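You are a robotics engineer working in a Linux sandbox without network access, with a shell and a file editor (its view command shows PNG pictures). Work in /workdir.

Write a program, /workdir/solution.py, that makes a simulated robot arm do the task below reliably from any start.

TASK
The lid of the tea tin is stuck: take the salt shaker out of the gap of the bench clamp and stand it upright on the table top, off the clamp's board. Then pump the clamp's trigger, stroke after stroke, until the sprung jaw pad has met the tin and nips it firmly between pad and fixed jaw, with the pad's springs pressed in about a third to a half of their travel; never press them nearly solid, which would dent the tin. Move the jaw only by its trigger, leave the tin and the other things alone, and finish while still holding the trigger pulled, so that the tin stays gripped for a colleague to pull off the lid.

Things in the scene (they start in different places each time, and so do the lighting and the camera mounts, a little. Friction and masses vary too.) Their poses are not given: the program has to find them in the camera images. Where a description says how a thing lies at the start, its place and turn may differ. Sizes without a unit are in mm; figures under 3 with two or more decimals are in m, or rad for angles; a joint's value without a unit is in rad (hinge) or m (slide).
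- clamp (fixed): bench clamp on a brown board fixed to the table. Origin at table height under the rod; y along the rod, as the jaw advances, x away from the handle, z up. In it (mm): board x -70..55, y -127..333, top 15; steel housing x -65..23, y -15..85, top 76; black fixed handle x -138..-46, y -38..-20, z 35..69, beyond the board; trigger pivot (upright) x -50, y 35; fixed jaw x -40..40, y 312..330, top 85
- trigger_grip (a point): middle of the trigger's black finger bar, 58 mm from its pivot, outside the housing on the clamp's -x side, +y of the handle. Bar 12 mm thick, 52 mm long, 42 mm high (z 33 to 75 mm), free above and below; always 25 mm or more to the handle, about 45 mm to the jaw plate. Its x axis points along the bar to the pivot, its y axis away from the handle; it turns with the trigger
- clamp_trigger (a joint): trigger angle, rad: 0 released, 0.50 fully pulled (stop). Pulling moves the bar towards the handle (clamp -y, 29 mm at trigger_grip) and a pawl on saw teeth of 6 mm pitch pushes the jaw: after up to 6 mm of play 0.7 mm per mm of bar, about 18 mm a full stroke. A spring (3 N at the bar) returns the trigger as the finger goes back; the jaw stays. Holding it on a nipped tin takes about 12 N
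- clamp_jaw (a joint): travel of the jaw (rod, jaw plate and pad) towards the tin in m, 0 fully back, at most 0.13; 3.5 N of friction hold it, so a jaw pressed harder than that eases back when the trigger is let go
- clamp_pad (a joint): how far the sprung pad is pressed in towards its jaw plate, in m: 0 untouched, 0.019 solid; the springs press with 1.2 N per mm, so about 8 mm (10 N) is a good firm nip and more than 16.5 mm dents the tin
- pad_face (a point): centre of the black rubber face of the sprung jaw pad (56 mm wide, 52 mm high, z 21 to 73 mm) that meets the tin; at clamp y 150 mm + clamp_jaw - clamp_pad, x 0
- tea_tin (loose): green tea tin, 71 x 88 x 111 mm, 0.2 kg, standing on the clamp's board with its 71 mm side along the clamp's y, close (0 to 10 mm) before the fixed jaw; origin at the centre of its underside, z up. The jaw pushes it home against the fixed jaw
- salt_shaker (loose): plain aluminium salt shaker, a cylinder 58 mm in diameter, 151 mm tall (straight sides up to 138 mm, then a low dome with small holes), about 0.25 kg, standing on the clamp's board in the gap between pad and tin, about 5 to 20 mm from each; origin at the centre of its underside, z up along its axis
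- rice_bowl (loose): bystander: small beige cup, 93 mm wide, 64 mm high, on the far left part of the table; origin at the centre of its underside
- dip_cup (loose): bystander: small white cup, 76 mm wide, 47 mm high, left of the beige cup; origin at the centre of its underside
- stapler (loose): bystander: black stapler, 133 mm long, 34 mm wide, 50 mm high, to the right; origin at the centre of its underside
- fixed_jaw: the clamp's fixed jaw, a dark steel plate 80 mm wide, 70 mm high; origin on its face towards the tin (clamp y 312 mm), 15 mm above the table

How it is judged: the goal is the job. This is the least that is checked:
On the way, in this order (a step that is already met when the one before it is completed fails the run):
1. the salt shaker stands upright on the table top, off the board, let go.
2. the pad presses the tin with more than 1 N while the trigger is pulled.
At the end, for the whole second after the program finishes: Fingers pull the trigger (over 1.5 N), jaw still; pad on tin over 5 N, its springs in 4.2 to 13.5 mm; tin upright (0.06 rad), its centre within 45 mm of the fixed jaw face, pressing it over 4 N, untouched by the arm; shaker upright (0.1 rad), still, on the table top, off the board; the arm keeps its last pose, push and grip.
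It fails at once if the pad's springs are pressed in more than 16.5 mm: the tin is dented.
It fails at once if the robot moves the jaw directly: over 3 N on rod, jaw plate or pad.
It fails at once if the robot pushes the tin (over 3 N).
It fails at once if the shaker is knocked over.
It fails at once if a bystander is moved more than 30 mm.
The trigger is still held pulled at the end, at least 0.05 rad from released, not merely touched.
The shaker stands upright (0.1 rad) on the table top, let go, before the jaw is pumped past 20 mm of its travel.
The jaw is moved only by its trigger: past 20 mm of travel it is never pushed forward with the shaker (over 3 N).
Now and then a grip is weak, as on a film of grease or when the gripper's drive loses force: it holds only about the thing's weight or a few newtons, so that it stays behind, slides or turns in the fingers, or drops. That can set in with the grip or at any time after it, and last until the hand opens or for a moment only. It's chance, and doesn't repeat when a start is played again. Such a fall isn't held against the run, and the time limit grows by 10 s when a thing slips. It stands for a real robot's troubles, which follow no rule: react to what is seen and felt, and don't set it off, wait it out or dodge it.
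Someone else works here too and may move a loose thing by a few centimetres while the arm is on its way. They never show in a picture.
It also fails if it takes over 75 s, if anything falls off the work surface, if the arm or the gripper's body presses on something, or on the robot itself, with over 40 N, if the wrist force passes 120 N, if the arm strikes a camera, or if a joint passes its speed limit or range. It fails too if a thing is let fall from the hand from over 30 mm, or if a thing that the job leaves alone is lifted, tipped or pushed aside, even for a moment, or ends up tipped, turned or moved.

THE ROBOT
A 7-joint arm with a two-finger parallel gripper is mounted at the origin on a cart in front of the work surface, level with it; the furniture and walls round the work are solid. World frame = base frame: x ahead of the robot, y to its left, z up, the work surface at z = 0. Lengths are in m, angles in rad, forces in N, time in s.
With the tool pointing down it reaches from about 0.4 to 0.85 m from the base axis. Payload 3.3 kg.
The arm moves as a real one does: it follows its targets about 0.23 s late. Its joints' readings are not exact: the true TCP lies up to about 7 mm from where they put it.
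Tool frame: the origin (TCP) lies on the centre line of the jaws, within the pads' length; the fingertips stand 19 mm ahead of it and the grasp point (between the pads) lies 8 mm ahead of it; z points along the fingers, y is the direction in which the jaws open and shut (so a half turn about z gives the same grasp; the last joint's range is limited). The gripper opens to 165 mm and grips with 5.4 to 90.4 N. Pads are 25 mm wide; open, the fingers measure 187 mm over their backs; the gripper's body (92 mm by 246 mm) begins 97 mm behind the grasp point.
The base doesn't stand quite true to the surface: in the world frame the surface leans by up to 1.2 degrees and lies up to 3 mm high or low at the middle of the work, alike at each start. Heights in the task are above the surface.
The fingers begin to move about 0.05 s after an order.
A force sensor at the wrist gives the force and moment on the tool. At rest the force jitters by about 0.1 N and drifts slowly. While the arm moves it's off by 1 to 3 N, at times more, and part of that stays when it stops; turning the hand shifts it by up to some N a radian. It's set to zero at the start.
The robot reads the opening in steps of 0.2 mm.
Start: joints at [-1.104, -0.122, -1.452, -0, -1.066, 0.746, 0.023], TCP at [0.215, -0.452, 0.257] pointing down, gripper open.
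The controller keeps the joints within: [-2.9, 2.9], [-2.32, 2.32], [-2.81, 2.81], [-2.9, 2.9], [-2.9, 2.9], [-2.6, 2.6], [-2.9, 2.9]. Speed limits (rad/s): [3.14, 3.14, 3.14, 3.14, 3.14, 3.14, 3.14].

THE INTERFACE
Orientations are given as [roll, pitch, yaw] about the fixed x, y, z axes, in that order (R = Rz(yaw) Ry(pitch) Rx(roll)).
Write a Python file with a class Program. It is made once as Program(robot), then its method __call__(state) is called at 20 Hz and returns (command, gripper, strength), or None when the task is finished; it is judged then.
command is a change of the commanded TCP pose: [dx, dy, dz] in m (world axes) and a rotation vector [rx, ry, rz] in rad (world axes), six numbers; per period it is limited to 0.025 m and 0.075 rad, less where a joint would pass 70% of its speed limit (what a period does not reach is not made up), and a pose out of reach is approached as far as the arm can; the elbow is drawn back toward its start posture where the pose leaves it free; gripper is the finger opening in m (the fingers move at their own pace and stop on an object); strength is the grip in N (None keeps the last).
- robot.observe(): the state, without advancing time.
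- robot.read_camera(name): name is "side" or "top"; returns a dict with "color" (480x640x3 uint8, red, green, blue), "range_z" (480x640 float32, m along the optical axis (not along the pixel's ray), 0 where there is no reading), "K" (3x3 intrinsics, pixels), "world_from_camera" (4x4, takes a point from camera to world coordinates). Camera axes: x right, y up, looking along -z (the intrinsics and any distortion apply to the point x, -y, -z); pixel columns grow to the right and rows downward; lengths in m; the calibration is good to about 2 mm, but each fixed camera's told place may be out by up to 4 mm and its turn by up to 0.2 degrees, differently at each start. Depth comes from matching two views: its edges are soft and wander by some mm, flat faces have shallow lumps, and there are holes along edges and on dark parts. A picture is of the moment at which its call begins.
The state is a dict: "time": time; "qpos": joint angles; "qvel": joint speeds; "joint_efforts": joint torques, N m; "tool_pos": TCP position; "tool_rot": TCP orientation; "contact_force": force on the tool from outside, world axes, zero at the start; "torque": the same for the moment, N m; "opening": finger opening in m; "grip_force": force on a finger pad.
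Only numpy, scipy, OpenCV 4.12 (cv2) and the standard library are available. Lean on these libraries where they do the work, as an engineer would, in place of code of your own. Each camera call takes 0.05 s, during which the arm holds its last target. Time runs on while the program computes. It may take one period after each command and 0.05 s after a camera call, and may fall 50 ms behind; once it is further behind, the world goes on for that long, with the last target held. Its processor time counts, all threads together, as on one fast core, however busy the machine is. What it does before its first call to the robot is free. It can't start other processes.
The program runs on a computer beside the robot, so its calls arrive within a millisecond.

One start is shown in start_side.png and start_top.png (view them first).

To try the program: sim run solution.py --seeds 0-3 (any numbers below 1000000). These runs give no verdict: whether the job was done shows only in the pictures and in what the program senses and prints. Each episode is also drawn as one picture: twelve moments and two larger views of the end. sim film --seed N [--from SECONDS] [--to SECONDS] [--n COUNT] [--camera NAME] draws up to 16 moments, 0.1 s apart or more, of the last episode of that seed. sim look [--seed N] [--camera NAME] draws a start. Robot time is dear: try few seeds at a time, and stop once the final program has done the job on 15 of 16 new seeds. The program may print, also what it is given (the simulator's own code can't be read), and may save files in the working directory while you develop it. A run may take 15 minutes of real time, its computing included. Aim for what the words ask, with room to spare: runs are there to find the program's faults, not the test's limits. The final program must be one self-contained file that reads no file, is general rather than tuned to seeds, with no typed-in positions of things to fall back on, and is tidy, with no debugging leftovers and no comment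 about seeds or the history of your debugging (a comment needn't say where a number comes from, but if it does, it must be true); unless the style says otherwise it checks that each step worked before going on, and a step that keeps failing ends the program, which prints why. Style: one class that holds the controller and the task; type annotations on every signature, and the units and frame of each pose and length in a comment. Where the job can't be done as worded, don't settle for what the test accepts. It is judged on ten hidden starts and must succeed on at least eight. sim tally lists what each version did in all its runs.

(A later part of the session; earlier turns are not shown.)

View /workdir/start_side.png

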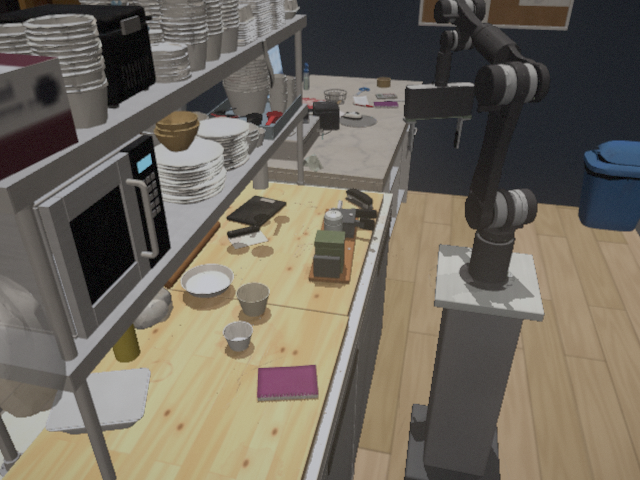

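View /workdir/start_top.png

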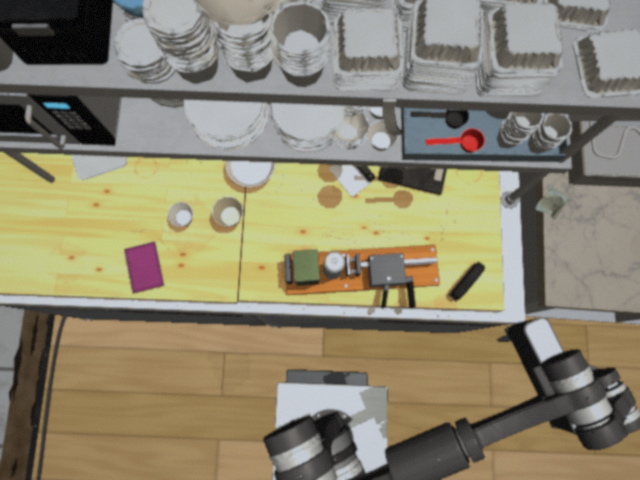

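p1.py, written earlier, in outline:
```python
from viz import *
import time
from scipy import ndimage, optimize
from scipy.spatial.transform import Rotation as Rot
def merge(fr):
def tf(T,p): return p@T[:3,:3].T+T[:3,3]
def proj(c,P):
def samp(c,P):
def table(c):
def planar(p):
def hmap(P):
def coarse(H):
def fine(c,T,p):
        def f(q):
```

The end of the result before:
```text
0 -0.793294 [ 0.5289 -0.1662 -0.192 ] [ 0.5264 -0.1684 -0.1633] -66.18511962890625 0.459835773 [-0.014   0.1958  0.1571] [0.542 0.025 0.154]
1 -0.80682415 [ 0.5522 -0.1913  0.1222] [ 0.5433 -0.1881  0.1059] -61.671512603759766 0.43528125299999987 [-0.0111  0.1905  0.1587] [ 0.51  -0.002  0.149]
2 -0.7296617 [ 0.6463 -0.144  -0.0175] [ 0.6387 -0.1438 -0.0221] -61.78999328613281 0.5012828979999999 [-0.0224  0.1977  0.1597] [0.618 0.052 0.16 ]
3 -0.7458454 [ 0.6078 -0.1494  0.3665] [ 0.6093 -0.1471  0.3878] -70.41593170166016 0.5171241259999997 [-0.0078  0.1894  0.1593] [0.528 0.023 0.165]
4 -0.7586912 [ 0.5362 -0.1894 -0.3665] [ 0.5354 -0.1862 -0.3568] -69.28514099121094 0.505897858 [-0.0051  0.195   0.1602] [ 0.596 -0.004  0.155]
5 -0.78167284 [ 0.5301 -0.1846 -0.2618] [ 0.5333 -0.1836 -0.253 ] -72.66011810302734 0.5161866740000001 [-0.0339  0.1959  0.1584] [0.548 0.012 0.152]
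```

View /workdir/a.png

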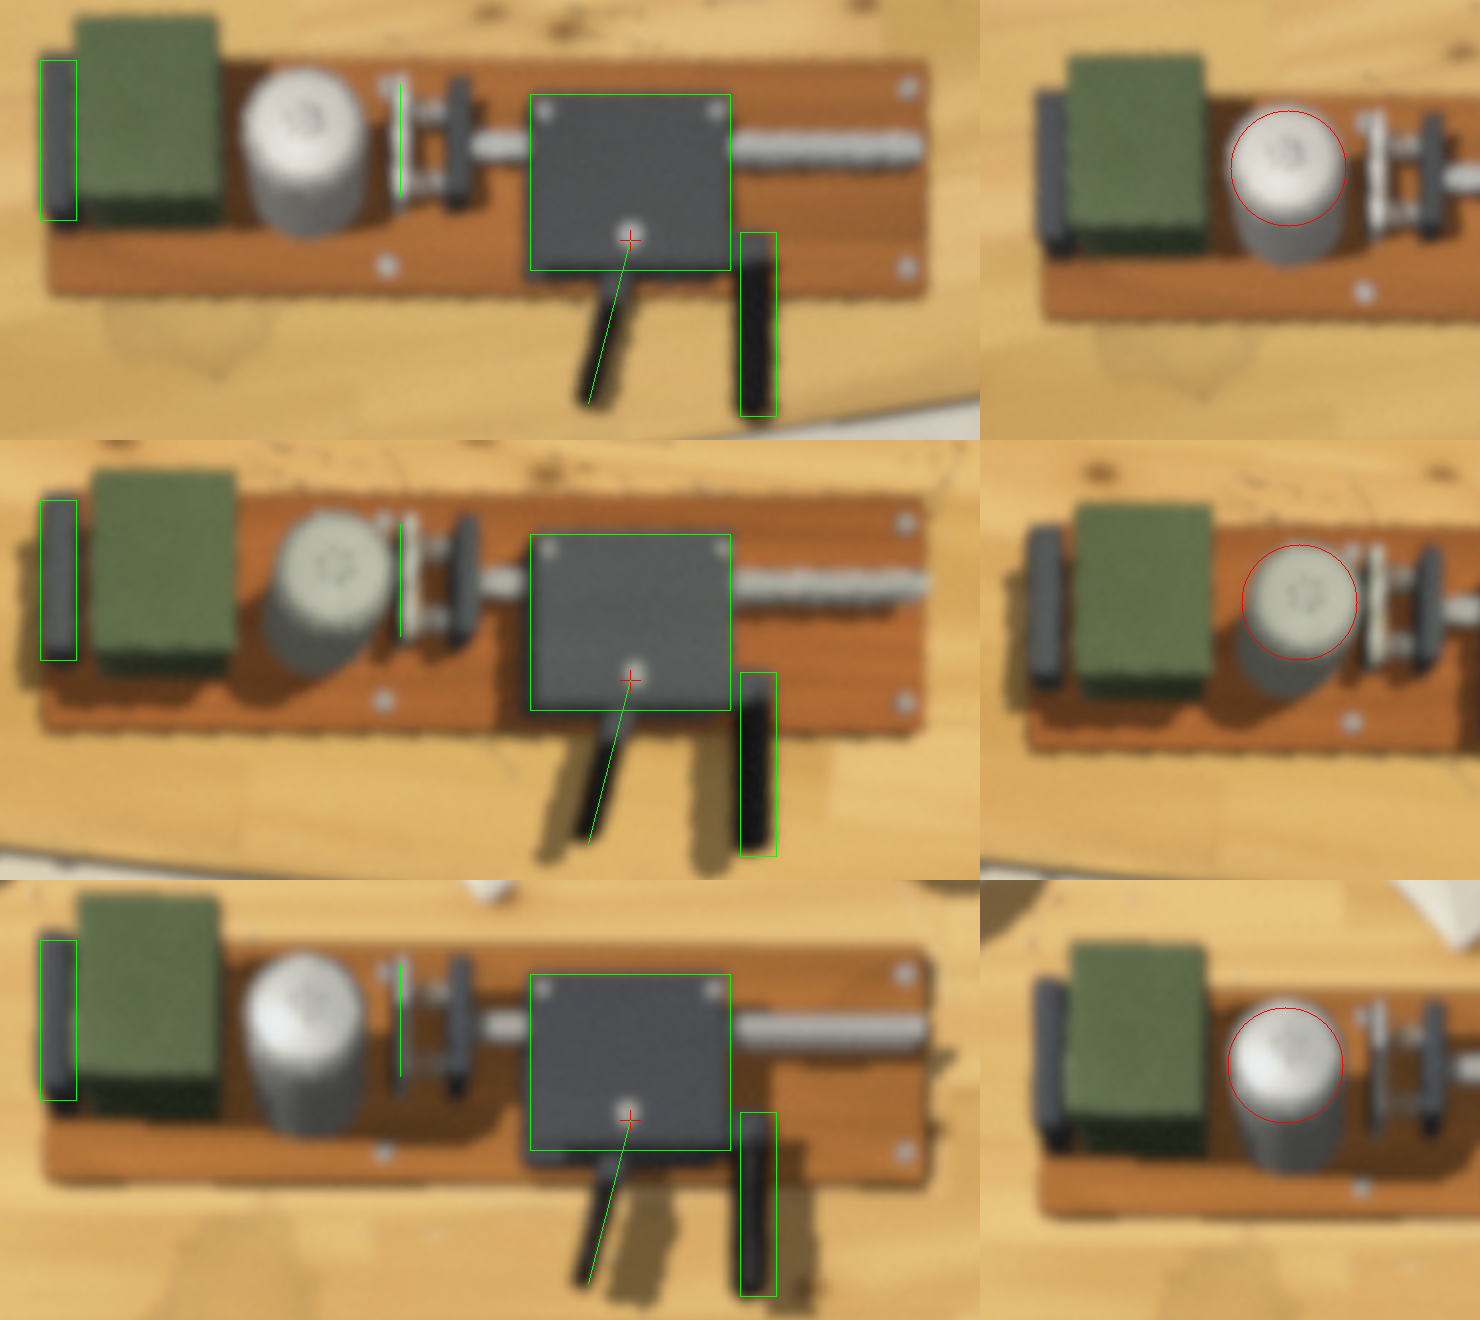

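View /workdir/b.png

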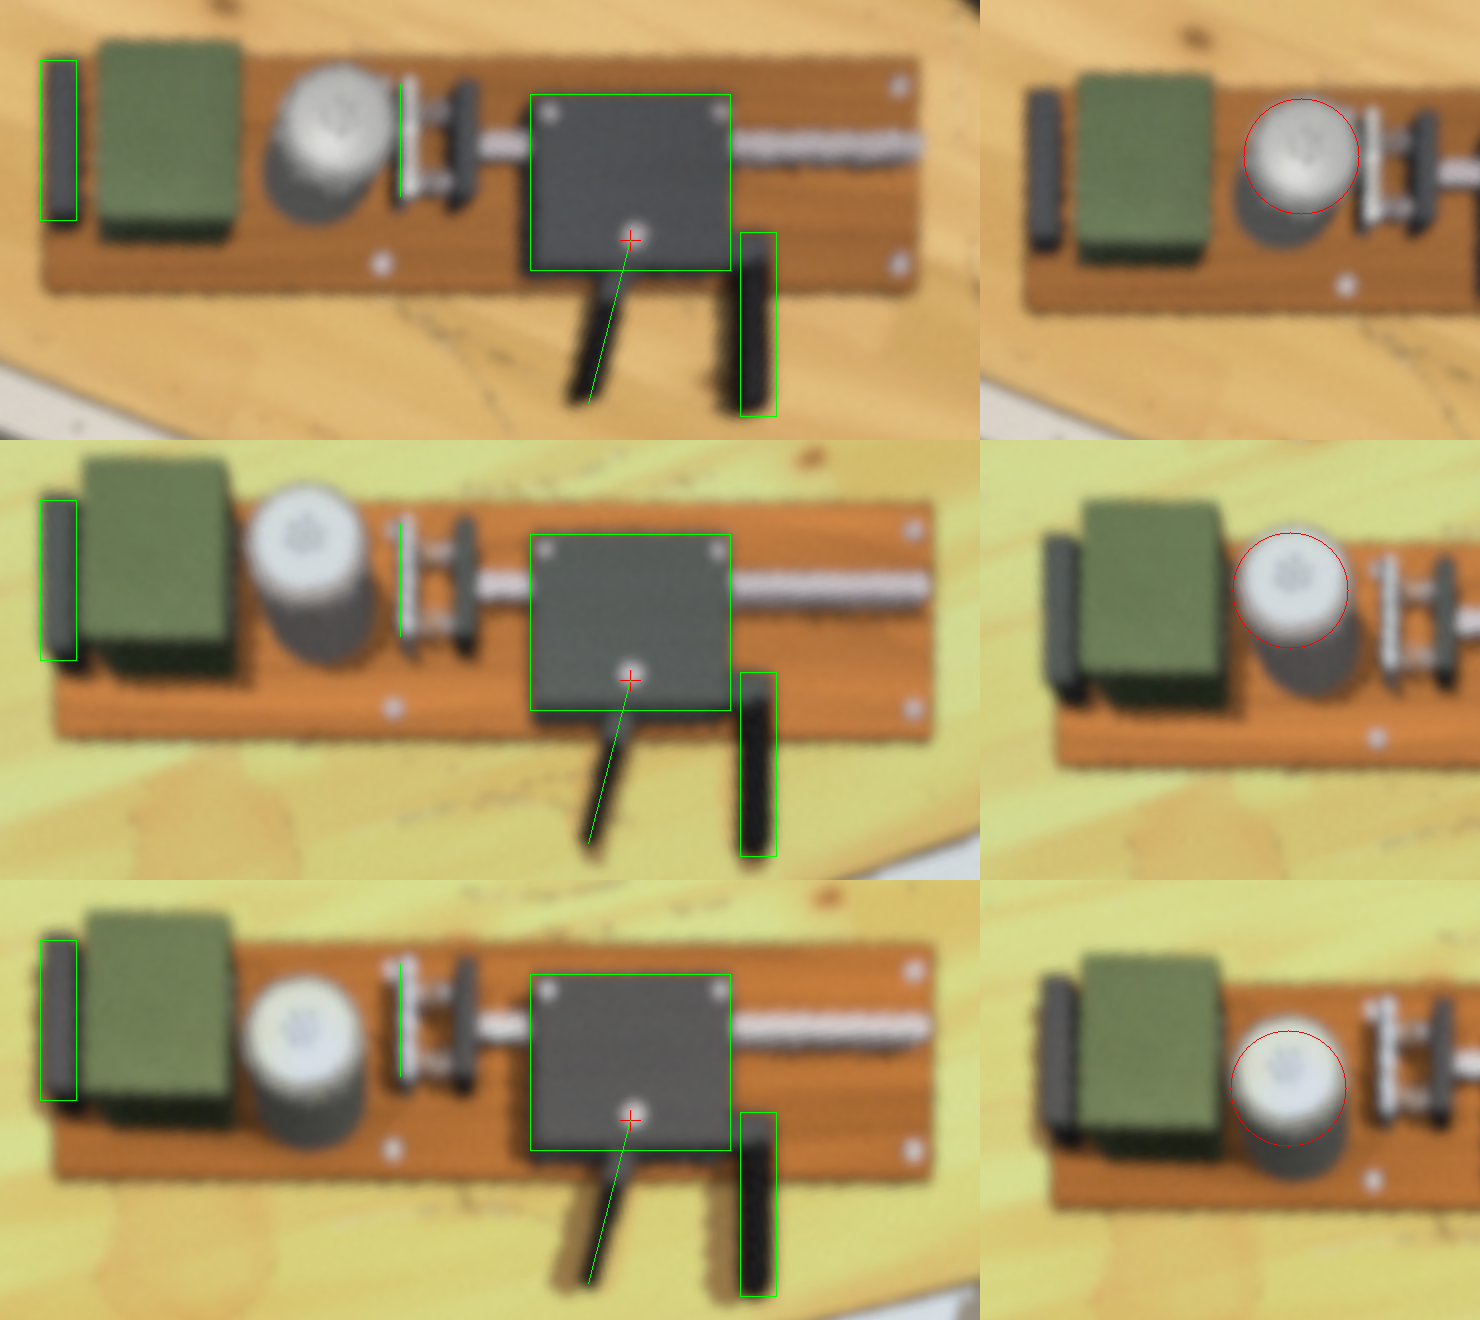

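```bash
cd /workdir; for s in $(seq 10 33); do sim look --seed $s --camera top; done | tail -2; ls pics | head -3
cat > probe.py <<'E'
import sys; sys.path.insert(0,'/workdir')
from p1 import *
class Program:
    def __init__(s,r):
        s.r=r; s.st=r.observe(); s.p=s.st['tool_pos'].copy(); s.R=Rot.from_euler('xyz',s.st['tool_rot']); s.o=.05; s.g=s.task(); s.log=[]; s.ph=''; s.im=[]
    def __call__(s,st):
        s.st=st; s.log.append(dict(st,cmd=s.p.copy(),ph=s.ph))
        c=next(s.g,None)
        if c is None:
            pickle.dump(dict(log=s.log,im=s.im,F=s.F),open('data/probe.pkl','wb')); return None
        return c,s.o,60.
    def step(s,p,R=None):
        R=s.R if R is None else R
        c=np.r_[p-s.p,(R*s.R.inv()).as_rotvec()]; s.p=p.copy(); s.R=R; yield c
    def wait(s,n):
        for _ in range(n): yield np.zeros(6)
    def move(s,q,v=.2,R=None,w=8):
        p=tf(s.F,np.array(q)+[0,0,.019]);p0=s.p.copy();R0=s.R;rv=np.zeros(3) if R is None else (R*R0.inv()).as_rotvec()
        n=int(max(np.linalg.norm(p-p0)/v,.4)*20)
        for i in range(1,n+1):
            a=.5-.5*np.cos(np.pi*i/n); yield from s.step(p0+a*(p-p0),Rot.from_rotvec(a*rv)*R0)
        yield from s.wait(w)
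    def touch(s,d,v,thr,L=.04):
        d=s.F[:3,:3]@d;f0=s.st['contact_force']
        for i in range(int(L/v*20)):
            yield from s.step(s.p+d*v/20)
            if -(s.st['contact_force']-f0)@d>thr:
                yield from s.step(s.p+d*((s.st['tool_pos']-s.p)@d));break
        yield from s.wait(12)
    def snap(s): s.im.append((s.st['time'],s.r.read_camera('top'),s.r.read_camera('side')))
    def task(s):
        c=merge([s.r.read_camera('top') for _ in range(3)]);T,P=table(c);p,_=fine(c,T,coarse(hmap(P))[1]);s.F=T@planar(p)
        R=Rot.from_matrix(s.F[:3,:3])*Rot.from_euler('y',np.pi)
        yield from s.move([-.025,-.01,.14],.25,R,0)
        yield from s.move([-.025,-.01,.097])
        s.ph='z';yield from s.touch([0,0,-1],.012,4)
        s.ph='';yield from s.move([-.025,-.01,.097],w=0);yield from s.move([-.1,-.029,.097]);yield from s.move([-.1,-.029,.05])
        s.ph='x';yield from s.touch([1,0,0],.012,4)
        s.ph='';yield from s.move([-.1,-.029,.05])
        s.ph='y';yield from s.touch([0,-1,0],.012,4)
        y=tf(np.linalg.inv(s.F),s.st['tool_pos'])[1]+s.st['opening']/2+.02;print(y)
        s.ph='';yield from s.move([-.1,-.029,.05]);yield from s.move([-.1,-.029,.1]);s.snap()
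        yield from s.move([-.108,.042+y,.1]);yield from s.move([-.108,.042+y,.045])
        for k in range(3):
            s.snap();s.ph=f'pull{k}';yield from s.touch([0,-1,0],.012,14,.045);s.snap()
            s.ph='back';yield from s.move([-.108,.042+y,.045],.05)
E
sim run probe.py --seeds 0
```

```text
picture: /workdir/pics/look_23.png
picture: /workdir/pics/look_24.png
look_1.png
look_10.png
look_11.png
seed 0: ran (30.92 s, 0.12 s of it while the program computed)
  peaks (forces smoothed over 0.04 s; joint_speed as a share of its limit): {'wrist_N': 17.04, 'joint_speed': 0.26}
  printed:
    0.0023866299682728485
seed 0 drawn, picture: /workdir/pics/film_7_0.png
1 run
```

```bash
cd /workdir; cat > v3.py <<'E'
from p1 import *
ims=[cv2.imread(f'pics/look_{i}.png') for i in range(1,25)];print(ims[0].shape)
ims=[i[140:340,150:540] for i in ims]
cv2.imwrite('a.png',np.vstack([np.hstack(ims[k:k+4]) for k in range(0,24,4)]))
d=pickle.load(open('data/probe.pkl','rb'));F=d['F'];Fi=np.linalg.inv(F)
np.set_printoptions(precision=1,suppress=True,linewidth=200)
for k,l in enumerate(d['log']):
    if l['ph'] in('z','x','y','pull0','pull1') and k%2==0 or k%8==0:
        print(f"{l['time']:.2f} {l['ph']:6}",tf(Fi,l['tool_pos'])*1e3,(l['cmd']-l['tool_pos'])@F[:3,:3]*1e3,l['contact_force']@F[:3,:3],f"{l['opening']*1e3:.1f} {l['grip_force']:.2f}")
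cv2.imwrite('b.png',np.vstack([np.hstack([t['color'],s['color']]) for _,t,s in (d['im'][0],d['im'][-1])])[...,::-1])
E
python3 v3.py
```

View /workdir/a.png

View /workdir/b.png

```text
(480, 640, 3)
0.00        [-257.  -324.8  271.5] [0. 0. 0.] [0. 0. 0.] 165.2 0.00
0.67        [-248.  -313.6  268.5] [ 25.   34.9 -13.5] [-1.3 -0.3  1.2] 84.1 0.00
1.07        [-186.6 -232.6  239.6] [ 45.6  65.2 -24.4] [-1.9  2.3  0.1] 50.0 0.00
1.47        [ -99.8 -114.2  199.3] [ 40.8  58.1 -23.8] [-0.7 -0.3 -0.9] 50.0 0.00
1.87        [-40.6 -27.3 166.2] [15.6 17.3 -7.2] [-0.4 -0.1 -0.2] 50.0 0.00
2.27        [-24.8 -11.6 140.7] [ -0.2   1.6 -24.7] [-2.  -0.1  0.8] 50.0 0.00
2.67        [-25.7 -10.8 118.3] [ 0.7  0.8 -2.3] [-1.9 -0.8 -0.1] 50.0 0.00
2.77 z      [-25.6 -10.7 117.9] [ 0.6  0.7 -3.1] [-1.7 -0.4 -0.2] 50.0 0.00
2.87 z      [-25.6 -10.6 117.2] [ 0.6  0.6 -3.6] [-1.9 -1.1  0.2] 50.0 0.00
2.97 z      [-25.6 -10.6 116.2] [ 0.6  0.6 -3.8] [-1.7 -0.6  0.5] 50.0 0.00
3.07 z      [-25.7 -10.5 115.1] [ 0.7  0.5 -3.9] [-1.9 -0.6  0.1] 50.0 0.00
3.17 z      [-25.7 -10.5 113.8] [ 0.7  0.5 -3.8] [-2.2 -0.9 -0.4] 50.0 0.00
3.27 z      [-25.7 -10.5 112.6] [ 0.7  0.5 -3.8] [-1.7 -0.8  0.3] 50.0 0.00
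3.37 z      [-25.7 -10.5 111.4] [ 0.7  0.5 -3.8] [-2.  -1.3  0.1] 50.0 0.00
3.47 z      [-25.8 -10.5 110.2] [ 0.8  0.5 -3.8] [-2.1 -0.8 -0. ] 50.0 0.00
3.57 z      [-25.7 -10.5 109. ] [ 0.7  0.5 -3.8] [-1.9 -1.2  0. ] 50.0 0.00
3.67 z      [-25.8 -10.5 107.8] [ 0.8  0.5 -3.8] [-2.  -0.9 -0.2] 50.0 0.00
3.77 z      [-25.7 -10.5 106.6] [ 0.7  0.5 -3.8] [-1.8 -0.9  0.1] 50.0 0.00
3.87 z      [-25.7 -10.5 105.4] [ 0.7  0.5 -3.8] [-1.7 -0.8 -0.1] 50.0 0.00
3.97 z      [-25.7 -10.5 104.2] [ 0.7  0.5 -3.8] [-2.  -0.9 -0.1] 50.0 0.00
4.07 z      [-25.7 -10.5 103. ] [ 0.7  0.5 -3.8] [-1.9 -0.8  0.7] 50.0 0.00
4.17 z      [-25.7 -10.5 101.8] [ 0.7  0.5 -3.8] [-1.9 -1.3  0.1] 50.0 0.00
4.27 z      [-25.8 -10.5 101.7] [0.8 0.5 0. ] [-1.8 -1.   6.3] 50.0 2.96
4.37 z      [-25.8 -10.5 101.7] [0.8 0.5 0. ] [-1.8 -0.9  6.6] 50.0 3.29
4.47 z      [-25.8 -10.5 101.7] [0.8 0.5 0. ] [-1.9 -1.   6.5] 50.0 3.34
4.57 z      [-25.8 -10.5 101.7] [0.8 0.5 0. ] [-1.7 -1.1  6.7] 50.0 3.36
4.67 z      [-25.8 -10.5 101.7] [0.8 0.5 0. ] [-1.8 -1.2  6.6] 50.0 3.35
4.77 z      [-25.8 -10.5 101.7] [0.8 0.5 0. ] [-1.9 -1.1  6.6] 50.0 3.34
4.87 z      [-25.8 -10.5 101.7] [0.8 0.5 0. ] [-1.8 -1.1  6.8] 50.0 3.34
5.07        [-25.7 -10.5 101.7] [0.7 0.5 7.1] [-1.8 -1.1  3. ] 50.0 1.60
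5.47        [-27.6 -11.  116.1] [-34.9  -8.5  -0.1] [-0.2 -0.6  0.9] 50.0 0.00
5.87        [-92.7 -29.  119.4] [-7.3 -0.  -3.4] [-2.8 -4.2  0.2] 50.0 0.00
6.27        [-100.1  -28.7  115.2] [  0.1  -0.3 -22.7] [-2.6 -1.6  0.8] 50.0 0.00
6.67        [-101.2  -29.5   75.3] [ 1.2  0.5 -6.3] [-1.  -0.9 -0.7] 50.0 0.00
6.97 x      [-100.6  -29.8   70.8] [ 1.8  0.8 -1.8] [-2.1 -0.9  0.1] 50.0 0.00
7.07 x      [-100.4  -29.9   70.4] [ 2.8  0.9 -1.4] [-2.1 -0.9  0.4] 50.0 0.00
7.17 x      [-100.2  -29.7   69.4] [ 3.8  0.7 -0.4] [-1.9 -0.3  0.9] 50.0 0.00
7.27 x      [-100.   -29.4   68.6] [4.8 0.4 0.4] [-2.3 -0.6 -0.3] 50.0 0.00
7.37 x      [-98.8 -29.3  68.9] [4.8 0.3 0.1] [-1.8 -0.6  0.1] 50.0 0.00
7.47 x      [-96.8 -29.4  69.5] [ 4.   0.4 -0.5] [-2.2 -0.6  0. ] 50.0 0.00
7.57 x      [-94.8 -29.5  69.8] [ 3.2  0.5 -0.8] [-1.7 -0.5 -0.2] 50.0 0.00
7.67 x      [-93.2 -29.6  70. ] [ 2.8  0.6 -1. ] [-2.2 -0.7 -0.5] 50.0 0.00
7.77 x      [-92.1 -29.5  70.1] [ 2.9  0.5 -1.1] [-2.1 -0.6  0.1] 50.0 0.00
7.87 x      [-91.1 -29.5  70.2] [ 3.1  0.5 -1.2] [-1.8 -0.7  0.3] 50.0 0.00
7.97 x      [-90.  -29.5  70.2] [ 3.2  0.5 -1.2] [-2.  -0.8  0.1] 50.0 0.00
8.07 x      [-88.8 -29.4  70.3] [ 3.2  0.4 -1.3] [-2.2 -0.4  0.1] 50.0 0.00
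8.17 x      [-87.6 -29.4  70.3] [ 3.2  0.4 -1.3] [-2.3 -0.9  0.2] 50.0 0.00
8.27 x      [-86.5 -29.4  70.3] [ 3.3  0.4 -1.3] [-1.8 -0.7  0. ] 50.0 0.00
8.37 x      [-85.3 -29.4  70.3] [ 3.3  0.4 -1.3] [-2.1 -1.4 -0. ] 50.0 0.00
8.47 x      [-84.1 -29.4  70.3] [ 3.3  0.4 -1.3] [-2.3 -1.   0.1] 50.0 0.00
8.57 x      [-82.9 -29.4  70.3] [ 3.3  0.4 -1.3] [-1.7 -0.8 -0.3] 50.0 0.00
8.67 x      [-81.7 -29.4  70.3] [ 3.3  0.4 -1.3] [-1.9 -1.3 -0.3] 50.0 0.00
8.77 x      [-80.5 -29.4  70.3] [ 3.3  0.4 -1.3] [-1.4 -0.7 -0.1] 50.0 0.00
8.87 x      [-79.3 -29.5  70.3] [ 3.3  0.5 -1.3] [-2.2 -0.9 -0.3] 50.0 0.00
8.97 x      [-78.1 -29.5  70.3] [ 3.3  0.5 -1.3] [-2.2 -1.4  0.5] 50.0 0.00
9.07 x      [-76.9 -29.5  70.3] [ 3.3  0.5 -1.3] [-2.3 -1.2  0.1] 50.0 0.00
9.17 x      [-75.7 -29.5  70.3] [ 3.3  0.5 -1.3] [-1.8 -0.9 -0. ] 50.0 0.00
9.27 x      [-75.3 -29.4  70.3] [ 4.1  0.4 -1.3] [-1.6 -1.   0.2] 50.0 0.07
9.37 x      [-75.2 -29.3  70.2] [ 5.2  0.3 -1.2] [-4.3 -0.9  2.2] 50.0 1.39
9.47 x      [-75.1 -29.3  70.2] [ 0.   0.3 -1.2] [-7.8 -0.9  5.3] 50.0 3.02
9.57 x      [-75.1 -29.3  70.3] [-0.   0.3 -1.3] [-7.6 -0.5  2.1] 50.0 2.97
9.67 x      [-75.1 -29.3  70.3] [ 0.   0.3 -1.3] [-5.8 -1.3 -0.1] 50.0 1.93
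9.77 x      [-75.1 -29.3  70.3] [-0.   0.3 -1.3] [-5.7 -1.   0.2] 50.0 1.79
9.87 x      [-75.1 -29.3  70.3] [-0.   0.3 -1.3] [-5.1 -1.2 -0.4] 50.0 1.53
9.97 x      [-75.1 -29.4  70.3] [-0.   0.4 -1.3] [-4.6 -0.5 -1. ] 50.0 1.20
10.07 x      [-75.1 -29.4  70.3] [-0.   0.4 -1.3] [-3.8 -0.4 -1.2] 50.0 0.96
10.27        [-75.2 -29.8  70.7] [-12.4   0.8  -1.7] [-2.1 -0.9 -0.2] 50.0 0.10
10.67        [-98.3 -29.5  70.6] [-1.7  0.5 -1.6] [-1.5 -1.2  0.8] 50.0 0.00
10.97 y      [-100.5  -29.6   70.3] [ 0.5 -0.6 -1.3] [-1.9 -0.6  0.1] 50.0 0.00
11.07 y      [-100.7  -30.    70.3] [ 0.7 -1.4 -1.3] [-1.6 -0.6 -0.1] 50.0 0.00
11.17 y      [-100.9  -30.8   70.3] [ 0.9 -1.8 -1.3] [-2.4 -0.7 -0.1] 50.0 0.00
11.27 y      [-101.1  -31.7   70.3] [ 1.1 -2.1 -1.3] [-2.  -0.8  0.2] 50.0 0.00
11.37 y      [-101.4  -32.8   70.3] [ 1.4 -2.2 -1.3] [-2.2 -1.   0.1] 50.0 0.00
11.47 y      [-101.8  -33.9   70. ] [ 1.8 -2.3 -1. ] [-2.  -0.9 -0.5] 50.0 0.00
11.57 y      [-102.   -35.1   69.5] [ 2.  -2.3 -0.5] [-2.1 -0.6 -0.1] 50.0 0.00
11.67 y      [-101.7  -36.3   69.5] [ 1.7 -2.3 -0.5] [-1.9 -1.2  0.4] 50.0 0.00
11.77 y      [-101.3  -37.6   69.8] [ 1.3 -2.2 -0.8] [-1.9 -1.2  0.2] 50.0 0.00
11.87 y      [-101.   -38.9   70. ] [ 1.  -2.1 -1. ] [-2.3 -1.1  0.2] 50.0 0.00
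11.97 y      [-100.8  -40.1   70.1] [ 0.8 -2.1 -1.1] [-1.7 -0.8 -0.2] 50.0 0.00
12.07 y      [-100.8  -41.3   70.2] [ 0.8 -2.1 -1.2] [-1.6 -0.9 -0.1] 50.0 0.00
12.17 y      [-100.8  -42.5   70.2] [ 0.8 -2.1 -1.2] [-1.8 -0.9 -0.3] 50.0 0.15
12.27 y      [-100.8  -42.6   70.1] [ 0.8 -3.2 -1.1] [-1.4  2.5  0.1] 50.0 1.67
12.37 y      [-100.8  -42.7   70.1] [ 0.8  0.  -1.1] [-1.   5.9  0.5] 50.0 3.26
12.47 y      [-100.8  -42.7   70.1] [ 0.8  0.  -1.1] [-1.2  5.7  0.6] 50.0 3.09
12.57 y      [-100.8  -42.6   70.1] [ 0.8 -0.  -1.1] [-2.3  3.1  1. ] 50.0 1.73
12.67 y      [-100.8  -42.6   70.1] [ 0.8 -0.  -1.1] [-2.5  3.3  1.6] 50.0 2.09
12.77 y      [-100.8  -42.6   70.1] [ 0.8 -0.  -1.1] [-2.3  3.9  2.1] 50.0 2.32
12.87 y      [-100.8  -42.6   70.1] [ 0.8 -0.  -1.1] [-2.2  4.2  2.3] 50.0 2.48
12.97 y      [-100.8  -42.6   70.2] [ 0.8 -0.  -1.2] [-1.9  4.2  0.6] 50.0 2.49
13.07        [-100.8  -42.6   70.2] [ 0.8  2.  -1.2] [-1.6  4.3 -0.7] 50.0 2.47
13.47        [-98.5 -35.   71.1] [-1.5  6.  -2.1] [-2.4 -0.6  0.6] 50.0 0.00
13.87        [-100.9  -29.8   70.4] [0.9 0.8 5.9] [-1.9 -0.9  0.1] 50.0 0.00
14.27        [-99.5 -29.2 107.6] [-0.5  0.2 11.4] [-1.7 -2.1  0.9] 50.0 0.00
14.77        [-100.9  -29.4  119.8] [-0.2 11.1 -0.8] [-1.7 -0.6  0. ] 50.0 0.00
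15.17        [-105.2   26.4  122.3] [-2.8 18.  -3.3] [-2.9  2.8  0.2] 50.0 0.00
15.57        [-108.7   43.3  120.5] [ 0.7  1.1 -9.5] [-1.6 -1.   0.4] 50.0 0.00
15.97        [-108.6   43.7   79.1] [  0.6   0.7 -15.1] [-1.9 -0.2 -1.9] 50.0 0.00
16.47 pull0  [-108.5   43.8   65.6] [ 0.5 -0.6 -1.6] [-2.1 -0.9  0.2] 50.0 0.00
16.57 pull0  [-108.6   43.8   65.5] [ 0.6 -1.8 -1.5] [-1.8 -0.4  0.2] 50.0 0.00
16.67 pull0  [-108.6   43.2   65.4] [ 0.6 -2.4 -1.4] [-2.  -0.5  0.4] 50.0 0.00
16.77 pull0  [-108.6   42.    65.3] [ 0.6 -2.4 -1.3] [-2.2 -0.8  0.2] 50.0 0.00
16.87 pull0  [-108.7   40.7   65.1] [ 0.7 -2.3 -1.1] [-1.6 -0.8  0.1] 50.0 0.00
16.97 pull0  [-108.8   39.3   65. ] [ 0.8 -2.2 -1. ] [-2.  -1.2  0.1] 50.0 0.00
17.07 pull0  [-108.9   38.    64.9] [ 0.9 -2.  -0.9] [-1.7 -1.3  0.2] 50.0 0.00
17.17 pull0  [-109.1   37.5   64.8] [ 1.1 -2.7 -0.8] [-1.7  1.7  1.4] 50.0 1.08
17.27 pull0  [-109.4   36.4   64.7] [ 1.4 -2.8 -0.7] [-1.6  1.3  2.2] 50.0 1.08
17.37 pull0  [-109.7   35.2   64.6] [ 1.7 -2.8 -0.6] [-1.8  1.4  2.2] 50.0 1.09
17.47 pull0  [-110.    34.    64.4] [ 2.  -2.8 -0.4] [-2.   1.4  2. ] 50.0 1.11
17.57 pull0  [-110.3   32.7   64.4] [ 2.3 -2.8 -0.4] [-3.6  2.7  1.3] 50.0 1.16
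17.67 pull0  [-110.4   31.5   64.4] [ 2.4 -2.7 -0.4] [-4.1  2.1  1. ] 50.0 1.18
17.77 pull0  [-110.4   30.3   64.4] [ 2.4 -2.7 -0.4] [-4.4  2.   0.1] 50.0 1.21
17.87 pull0  [-110.5   29.1   64.4] [ 2.5 -2.7 -0.4] [-4.5  3.1 -0.4] 50.0 1.62
17.97 pull0  [-110.6   28.1   64.4] [ 2.6 -2.9 -0.4] [-5.2  4.6  0.1] 50.0 2.25
18.07 pull0  [-110.8   27.    64.4] [ 2.8 -3.  -0.4] [-5.4  4.7  0.2] 50.0 2.26
18.17 pull0  [-111.    25.8   64.4] [ 3.  -3.  -0.4] [-5.5  4.2 -0.1] 50.0 2.28
18.27 pull0  [-111.2   24.6   64.3] [ 3.2 -3.1 -0.3] [-5.8  4.   0.1] 50.0 2.29
18.37 pull0  [-111.4   23.4   64.3] [ 3.4 -3.1 -0.3] [-5.7  3.9  1. ] 50.0 2.30
18.47 pull0  [-111.6   22.2   64.3] [ 3.6 -3.1 -0.3] [-5.9  4.1  0.3] 50.0 2.31
18.57 pull0  [-111.7   21.1   64.3] [ 3.7 -3.1 -0.3] [-6.4  4.3  1.1] 50.0 2.33
18.67 pull0  [-111.9   19.9   64.3] [ 3.9 -3.1 -0.3] [-6.2  3.9  0.6] 50.0 2.35
18.77 pull0  [-111.9   19.    64.3] [ 3.9 -3.4 -0.3] [-6.3  6.5  1.3] 50.0 3.55
18.87 pull0  [-111.9   18.9   64.3] [ 3.9 -4.5 -0.3] [-6.3  9.5  1.8] 50.0 5.08
18.97 pull0  [-111.9   18.9   64.4] [ 3.9 -5.7 -0.4] [-6.3 11.8  2.5] 50.0 6.30
19.07 pull0  [-111.9   18.8   64.5] [ 3.9 -6.9 -0.5] [-6.3 13.8  3.1] 50.0 7.47
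19.17 pull0  [-111.8   18.8   64.5] [ 3.8  0.  -0.5] [-5.9 14.6  3.1] 49.8 7.68
19.27 pull0  [-111.8   19.    64.5] [ 3.8 -0.1 -0.5] [-6.9  7.5  1.3] 50.0 4.15
19.37 pull0  [-111.8   19.    64.5] [ 3.8 -0.2 -0.5] [-6.8  5.2 -0.1] 50.0 3.00
19.47 pull0  [-111.8   19.1   64.5] [ 3.8 -0.2 -0.5] [-6.8  4.5  0. ] 50.0 2.61
19.57 pull0  [-111.8   19.1   64.5] [ 3.8 -0.2 -0.5] [-6.4  4.2  0.2] 50.0 2.48
19.67 pull0  [-111.8   19.1   64.5] [ 3.8 -0.2 -0.5] [-6.6  4.3  0. ] 50.0 2.43
20.17 back   [-109.2   23.2   65.1] [ 1.2 15.9 -1.1] [-3.4 -1.  -0.4] 50.0 0.68
20.57 back   [-107.2   42.    66. ] [-0.8  2.4 -2. ] [-1.9 -0.7  0. ] 50.0 0.00
20.87 pull1  [-108.4   43.5   65.4] [ 0.4  0.3 -1.4] [-1.8 -0.7  0. ] 50.0 0.00
20.97 pull1  [-108.6   43.5   65.4] [ 0.6 -0.9 -1.4] [-1.7 -0.9 -0.1] 50.0 0.00
21.07 pull1  [-108.6   43.3   65.4] [ 0.6 -1.9 -1.4] [-1.7 -0.8  0.1] 50.0 0.00
21.17 pull1  [-108.7   42.4   65.4] [ 0.7 -2.3 -1.4] [-1.5 -0.7  0.3] 50.0 0.00
21.27 pull1  [-108.9   41.3   65.4] [ 0.9 -2.3 -1.4] [-1.6 -0.5  0.3] 50.0 0.00
21.37 pull1  [-109.    40.    65.4] [ 1.  -2.3 -1.4] [-2.  -0.7  0.3] 50.0 0.00
21.47 pull1  [-109.2   38.8   65.4] [ 1.2 -2.2 -1.4] [-1.9 -0.9  0.2] 50.0 0.00
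21.57 pull1  [-109.4   37.8   65.2] [ 1.4 -2.4 -1.2] [-1.6  1.1  0.8] 50.0 0.70
21.67 pull1  [-109.5   37.2   65. ] [ 1.5 -3.  -1. ] [-1.5  1.9  2. ] 50.0 1.07
21.77 pull1  [-109.9   36.    64.7] [ 1.9 -3.  -0.7] [-1.4  2.1  2.6] 50.0 1.07
21.87 pull1  [-110.2   34.8   64.7] [ 2.2 -3.  -0.7] [-2.3  1.9  3. ] 50.0 1.11
21.97 pull1  [-110.4   33.6   64.6] [ 2.4 -3.  -0.6] [-3.3  2.1  2.1] 50.0 1.14
22.07 pull1  [-110.5   32.3   64.5] [ 2.5 -2.9 -0.5] [-3.4  2.   1.8] 50.0 1.17
22.17 pull1  [-110.5   31.1   64.4] [ 2.5 -2.9 -0.4] [-4.2  2.3  0.2] 50.0 1.20
22.27 pull1  [-110.4   29.9   64.4] [ 2.4 -2.9 -0.4] [-4.5  3.8  0.4] 50.0 1.95
22.37 pull1  [-110.6   28.9   64.4] [ 2.6 -3.1 -0.4] [-5.2  5.   0.2] 50.0 2.24
22.47 pull1  [-110.8   27.8   64.4] [ 2.8 -3.2 -0.4] [-5.7  4.5  0.3] 50.0 2.26
22.57 pull1  [-111.1   26.6   64.4] [ 3.1 -3.2 -0.4] [-5.7  4.3  1. ] 50.0 2.28
22.67 pull1  [-111.3   25.4   64.4] [ 3.3 -3.2 -0.4] [-5.9  4.2  1. ] 50.0 2.29
22.77 pull1  [-111.4   24.2   64.4] [ 3.4 -3.2 -0.4] [-6.1  4.1  1.4] 50.0 2.30
22.87 pull1  [-111.6   23.    64.4] [ 3.6 -3.2 -0.4] [-5.7  5.   1.2] 50.0 2.32
22.97 pull1  [-111.8   21.8   64.4] [ 3.8 -3.2 -0.4] [-6.9  4.   1.2] 50.0 2.33
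23.07 pull1  [-111.9   20.6   64.4] [ 3.9 -3.2 -0.4] [-7.   4.   2.2] 50.0 2.35
23.17 pull1  [-112.    19.4   64.3] [ 4.  -3.2 -0.3] [-7.   4.3  1.7] 50.0 2.39
23.27 pull1  [-112.1   19.    64.4] [ 4.1 -4.  -0.4] [-6.6  8.3  2.3] 50.0 4.48
23.37 pull1  [-112.    18.9   64.4] [ 4.  -5.1 -0.4] [-6.5 11.1  3.2] 50.0 5.86
23.47 pull1  [-112.    18.9   64.5] [ 4.  -6.3 -0.5] [-6.6 13.   3.6] 50.0 7.03
23.57 pull1  [-112.    18.8   64.5] [ 4.   0.  -0.5] [-6.2 15.6  4.2] 49.8 8.23
23.67 pull1  [-111.9   18.9   64.5] [ 3.9 -0.1 -0.5] [-7.6  9.8  2.9] 50.0 5.31
23.77 pull1  [-111.9   19.    64.5] [ 3.9 -0.2 -0.5] [-7.2  6.6  1.3] 50.0 3.58
23.87 pull1  [-111.9   19.    64.5] [ 3.9 -0.2 -0.5] [-7.1  5.3  0.5] 50.0 2.88
23.97 pull1  [-111.9   19.1   64.5] [ 3.9 -0.2 -0.5] [-6.9  4.7  0.3] 50.0 2.64
24.07 pull1  [-111.9   19.1   64.5] [ 3.9 -0.2 -0.5] [-7.   4.5  0.4] 50.0 2.55
24.17 pull1  [-111.9   19.1   64.5] [ 3.9 -0.2 -0.5] [-6.7  4.5  0.2] 50.0 2.54
24.37 back   [-111.9   19.1   64.5] [ 3.9  2.2 -0.5] [-6.8  4.4  0.2] 50.0 2.45
24.77 back   [-105.7   32.8   66.1] [-2.3 11.6 -2.1] [-2.6 -0.2 -1.6] 50.0 0.67
25.17 back   [-108.1   43.1   65.6] [ 0.1  1.3 -1.6] [-1.8 -0.8  0. ] 50.0 0.00
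25.67 pull2  [-108.7   42.    65.4] [ 0.7 -2.4 -1.4] [-2.2 -0.8  0.3] 50.0 0.00
26.07 pull2  [-109.4   37.6   65.1] [ 1.4 -2.8 -1.1] [-1.6  1.3  2.9] 50.0 1.05
26.47 pull2  [-110.4   32.9   64.5] [ 2.4 -3.  -0.5] [-3.1  1.9  1.8] 50.0 1.16
26.87 pull2  [-110.8   28.3   64.4] [ 2.8 -3.1 -0.4] [-6.   4.3  0.3] 50.0 2.25
27.27 pull2  [-111.6   23.7   64.4] [ 3.6 -3.3 -0.4] [-5.9  4.8  1.3] 50.0 2.53
27.67 pull2  [-112.1   19.    64.4] [ 4.1 -3.4 -0.4] [-6.8  7.   2. ] 50.0 3.76
28.07 pull2  [-112.    18.8   64.5] [ 4.   0.  -0.5] [-6.6 14.8  3.9] 50.0 7.87
28.47 pull2  [-112.    19.1   64.5] [ 4.  -0.2 -0.5] [-6.9  4.7  0.5] 50.0 2.62
28.97 back   [-110.3   19.6   64.7] [ 2.3 12.  -0.7] [-2.   0.8 -0.1] 50.0 3.19
29.37 back   [-105.4   39.8   66.3] [-2.6  4.6 -2.3] [-1.7 -1.   0.7] 50.0 0.00
```

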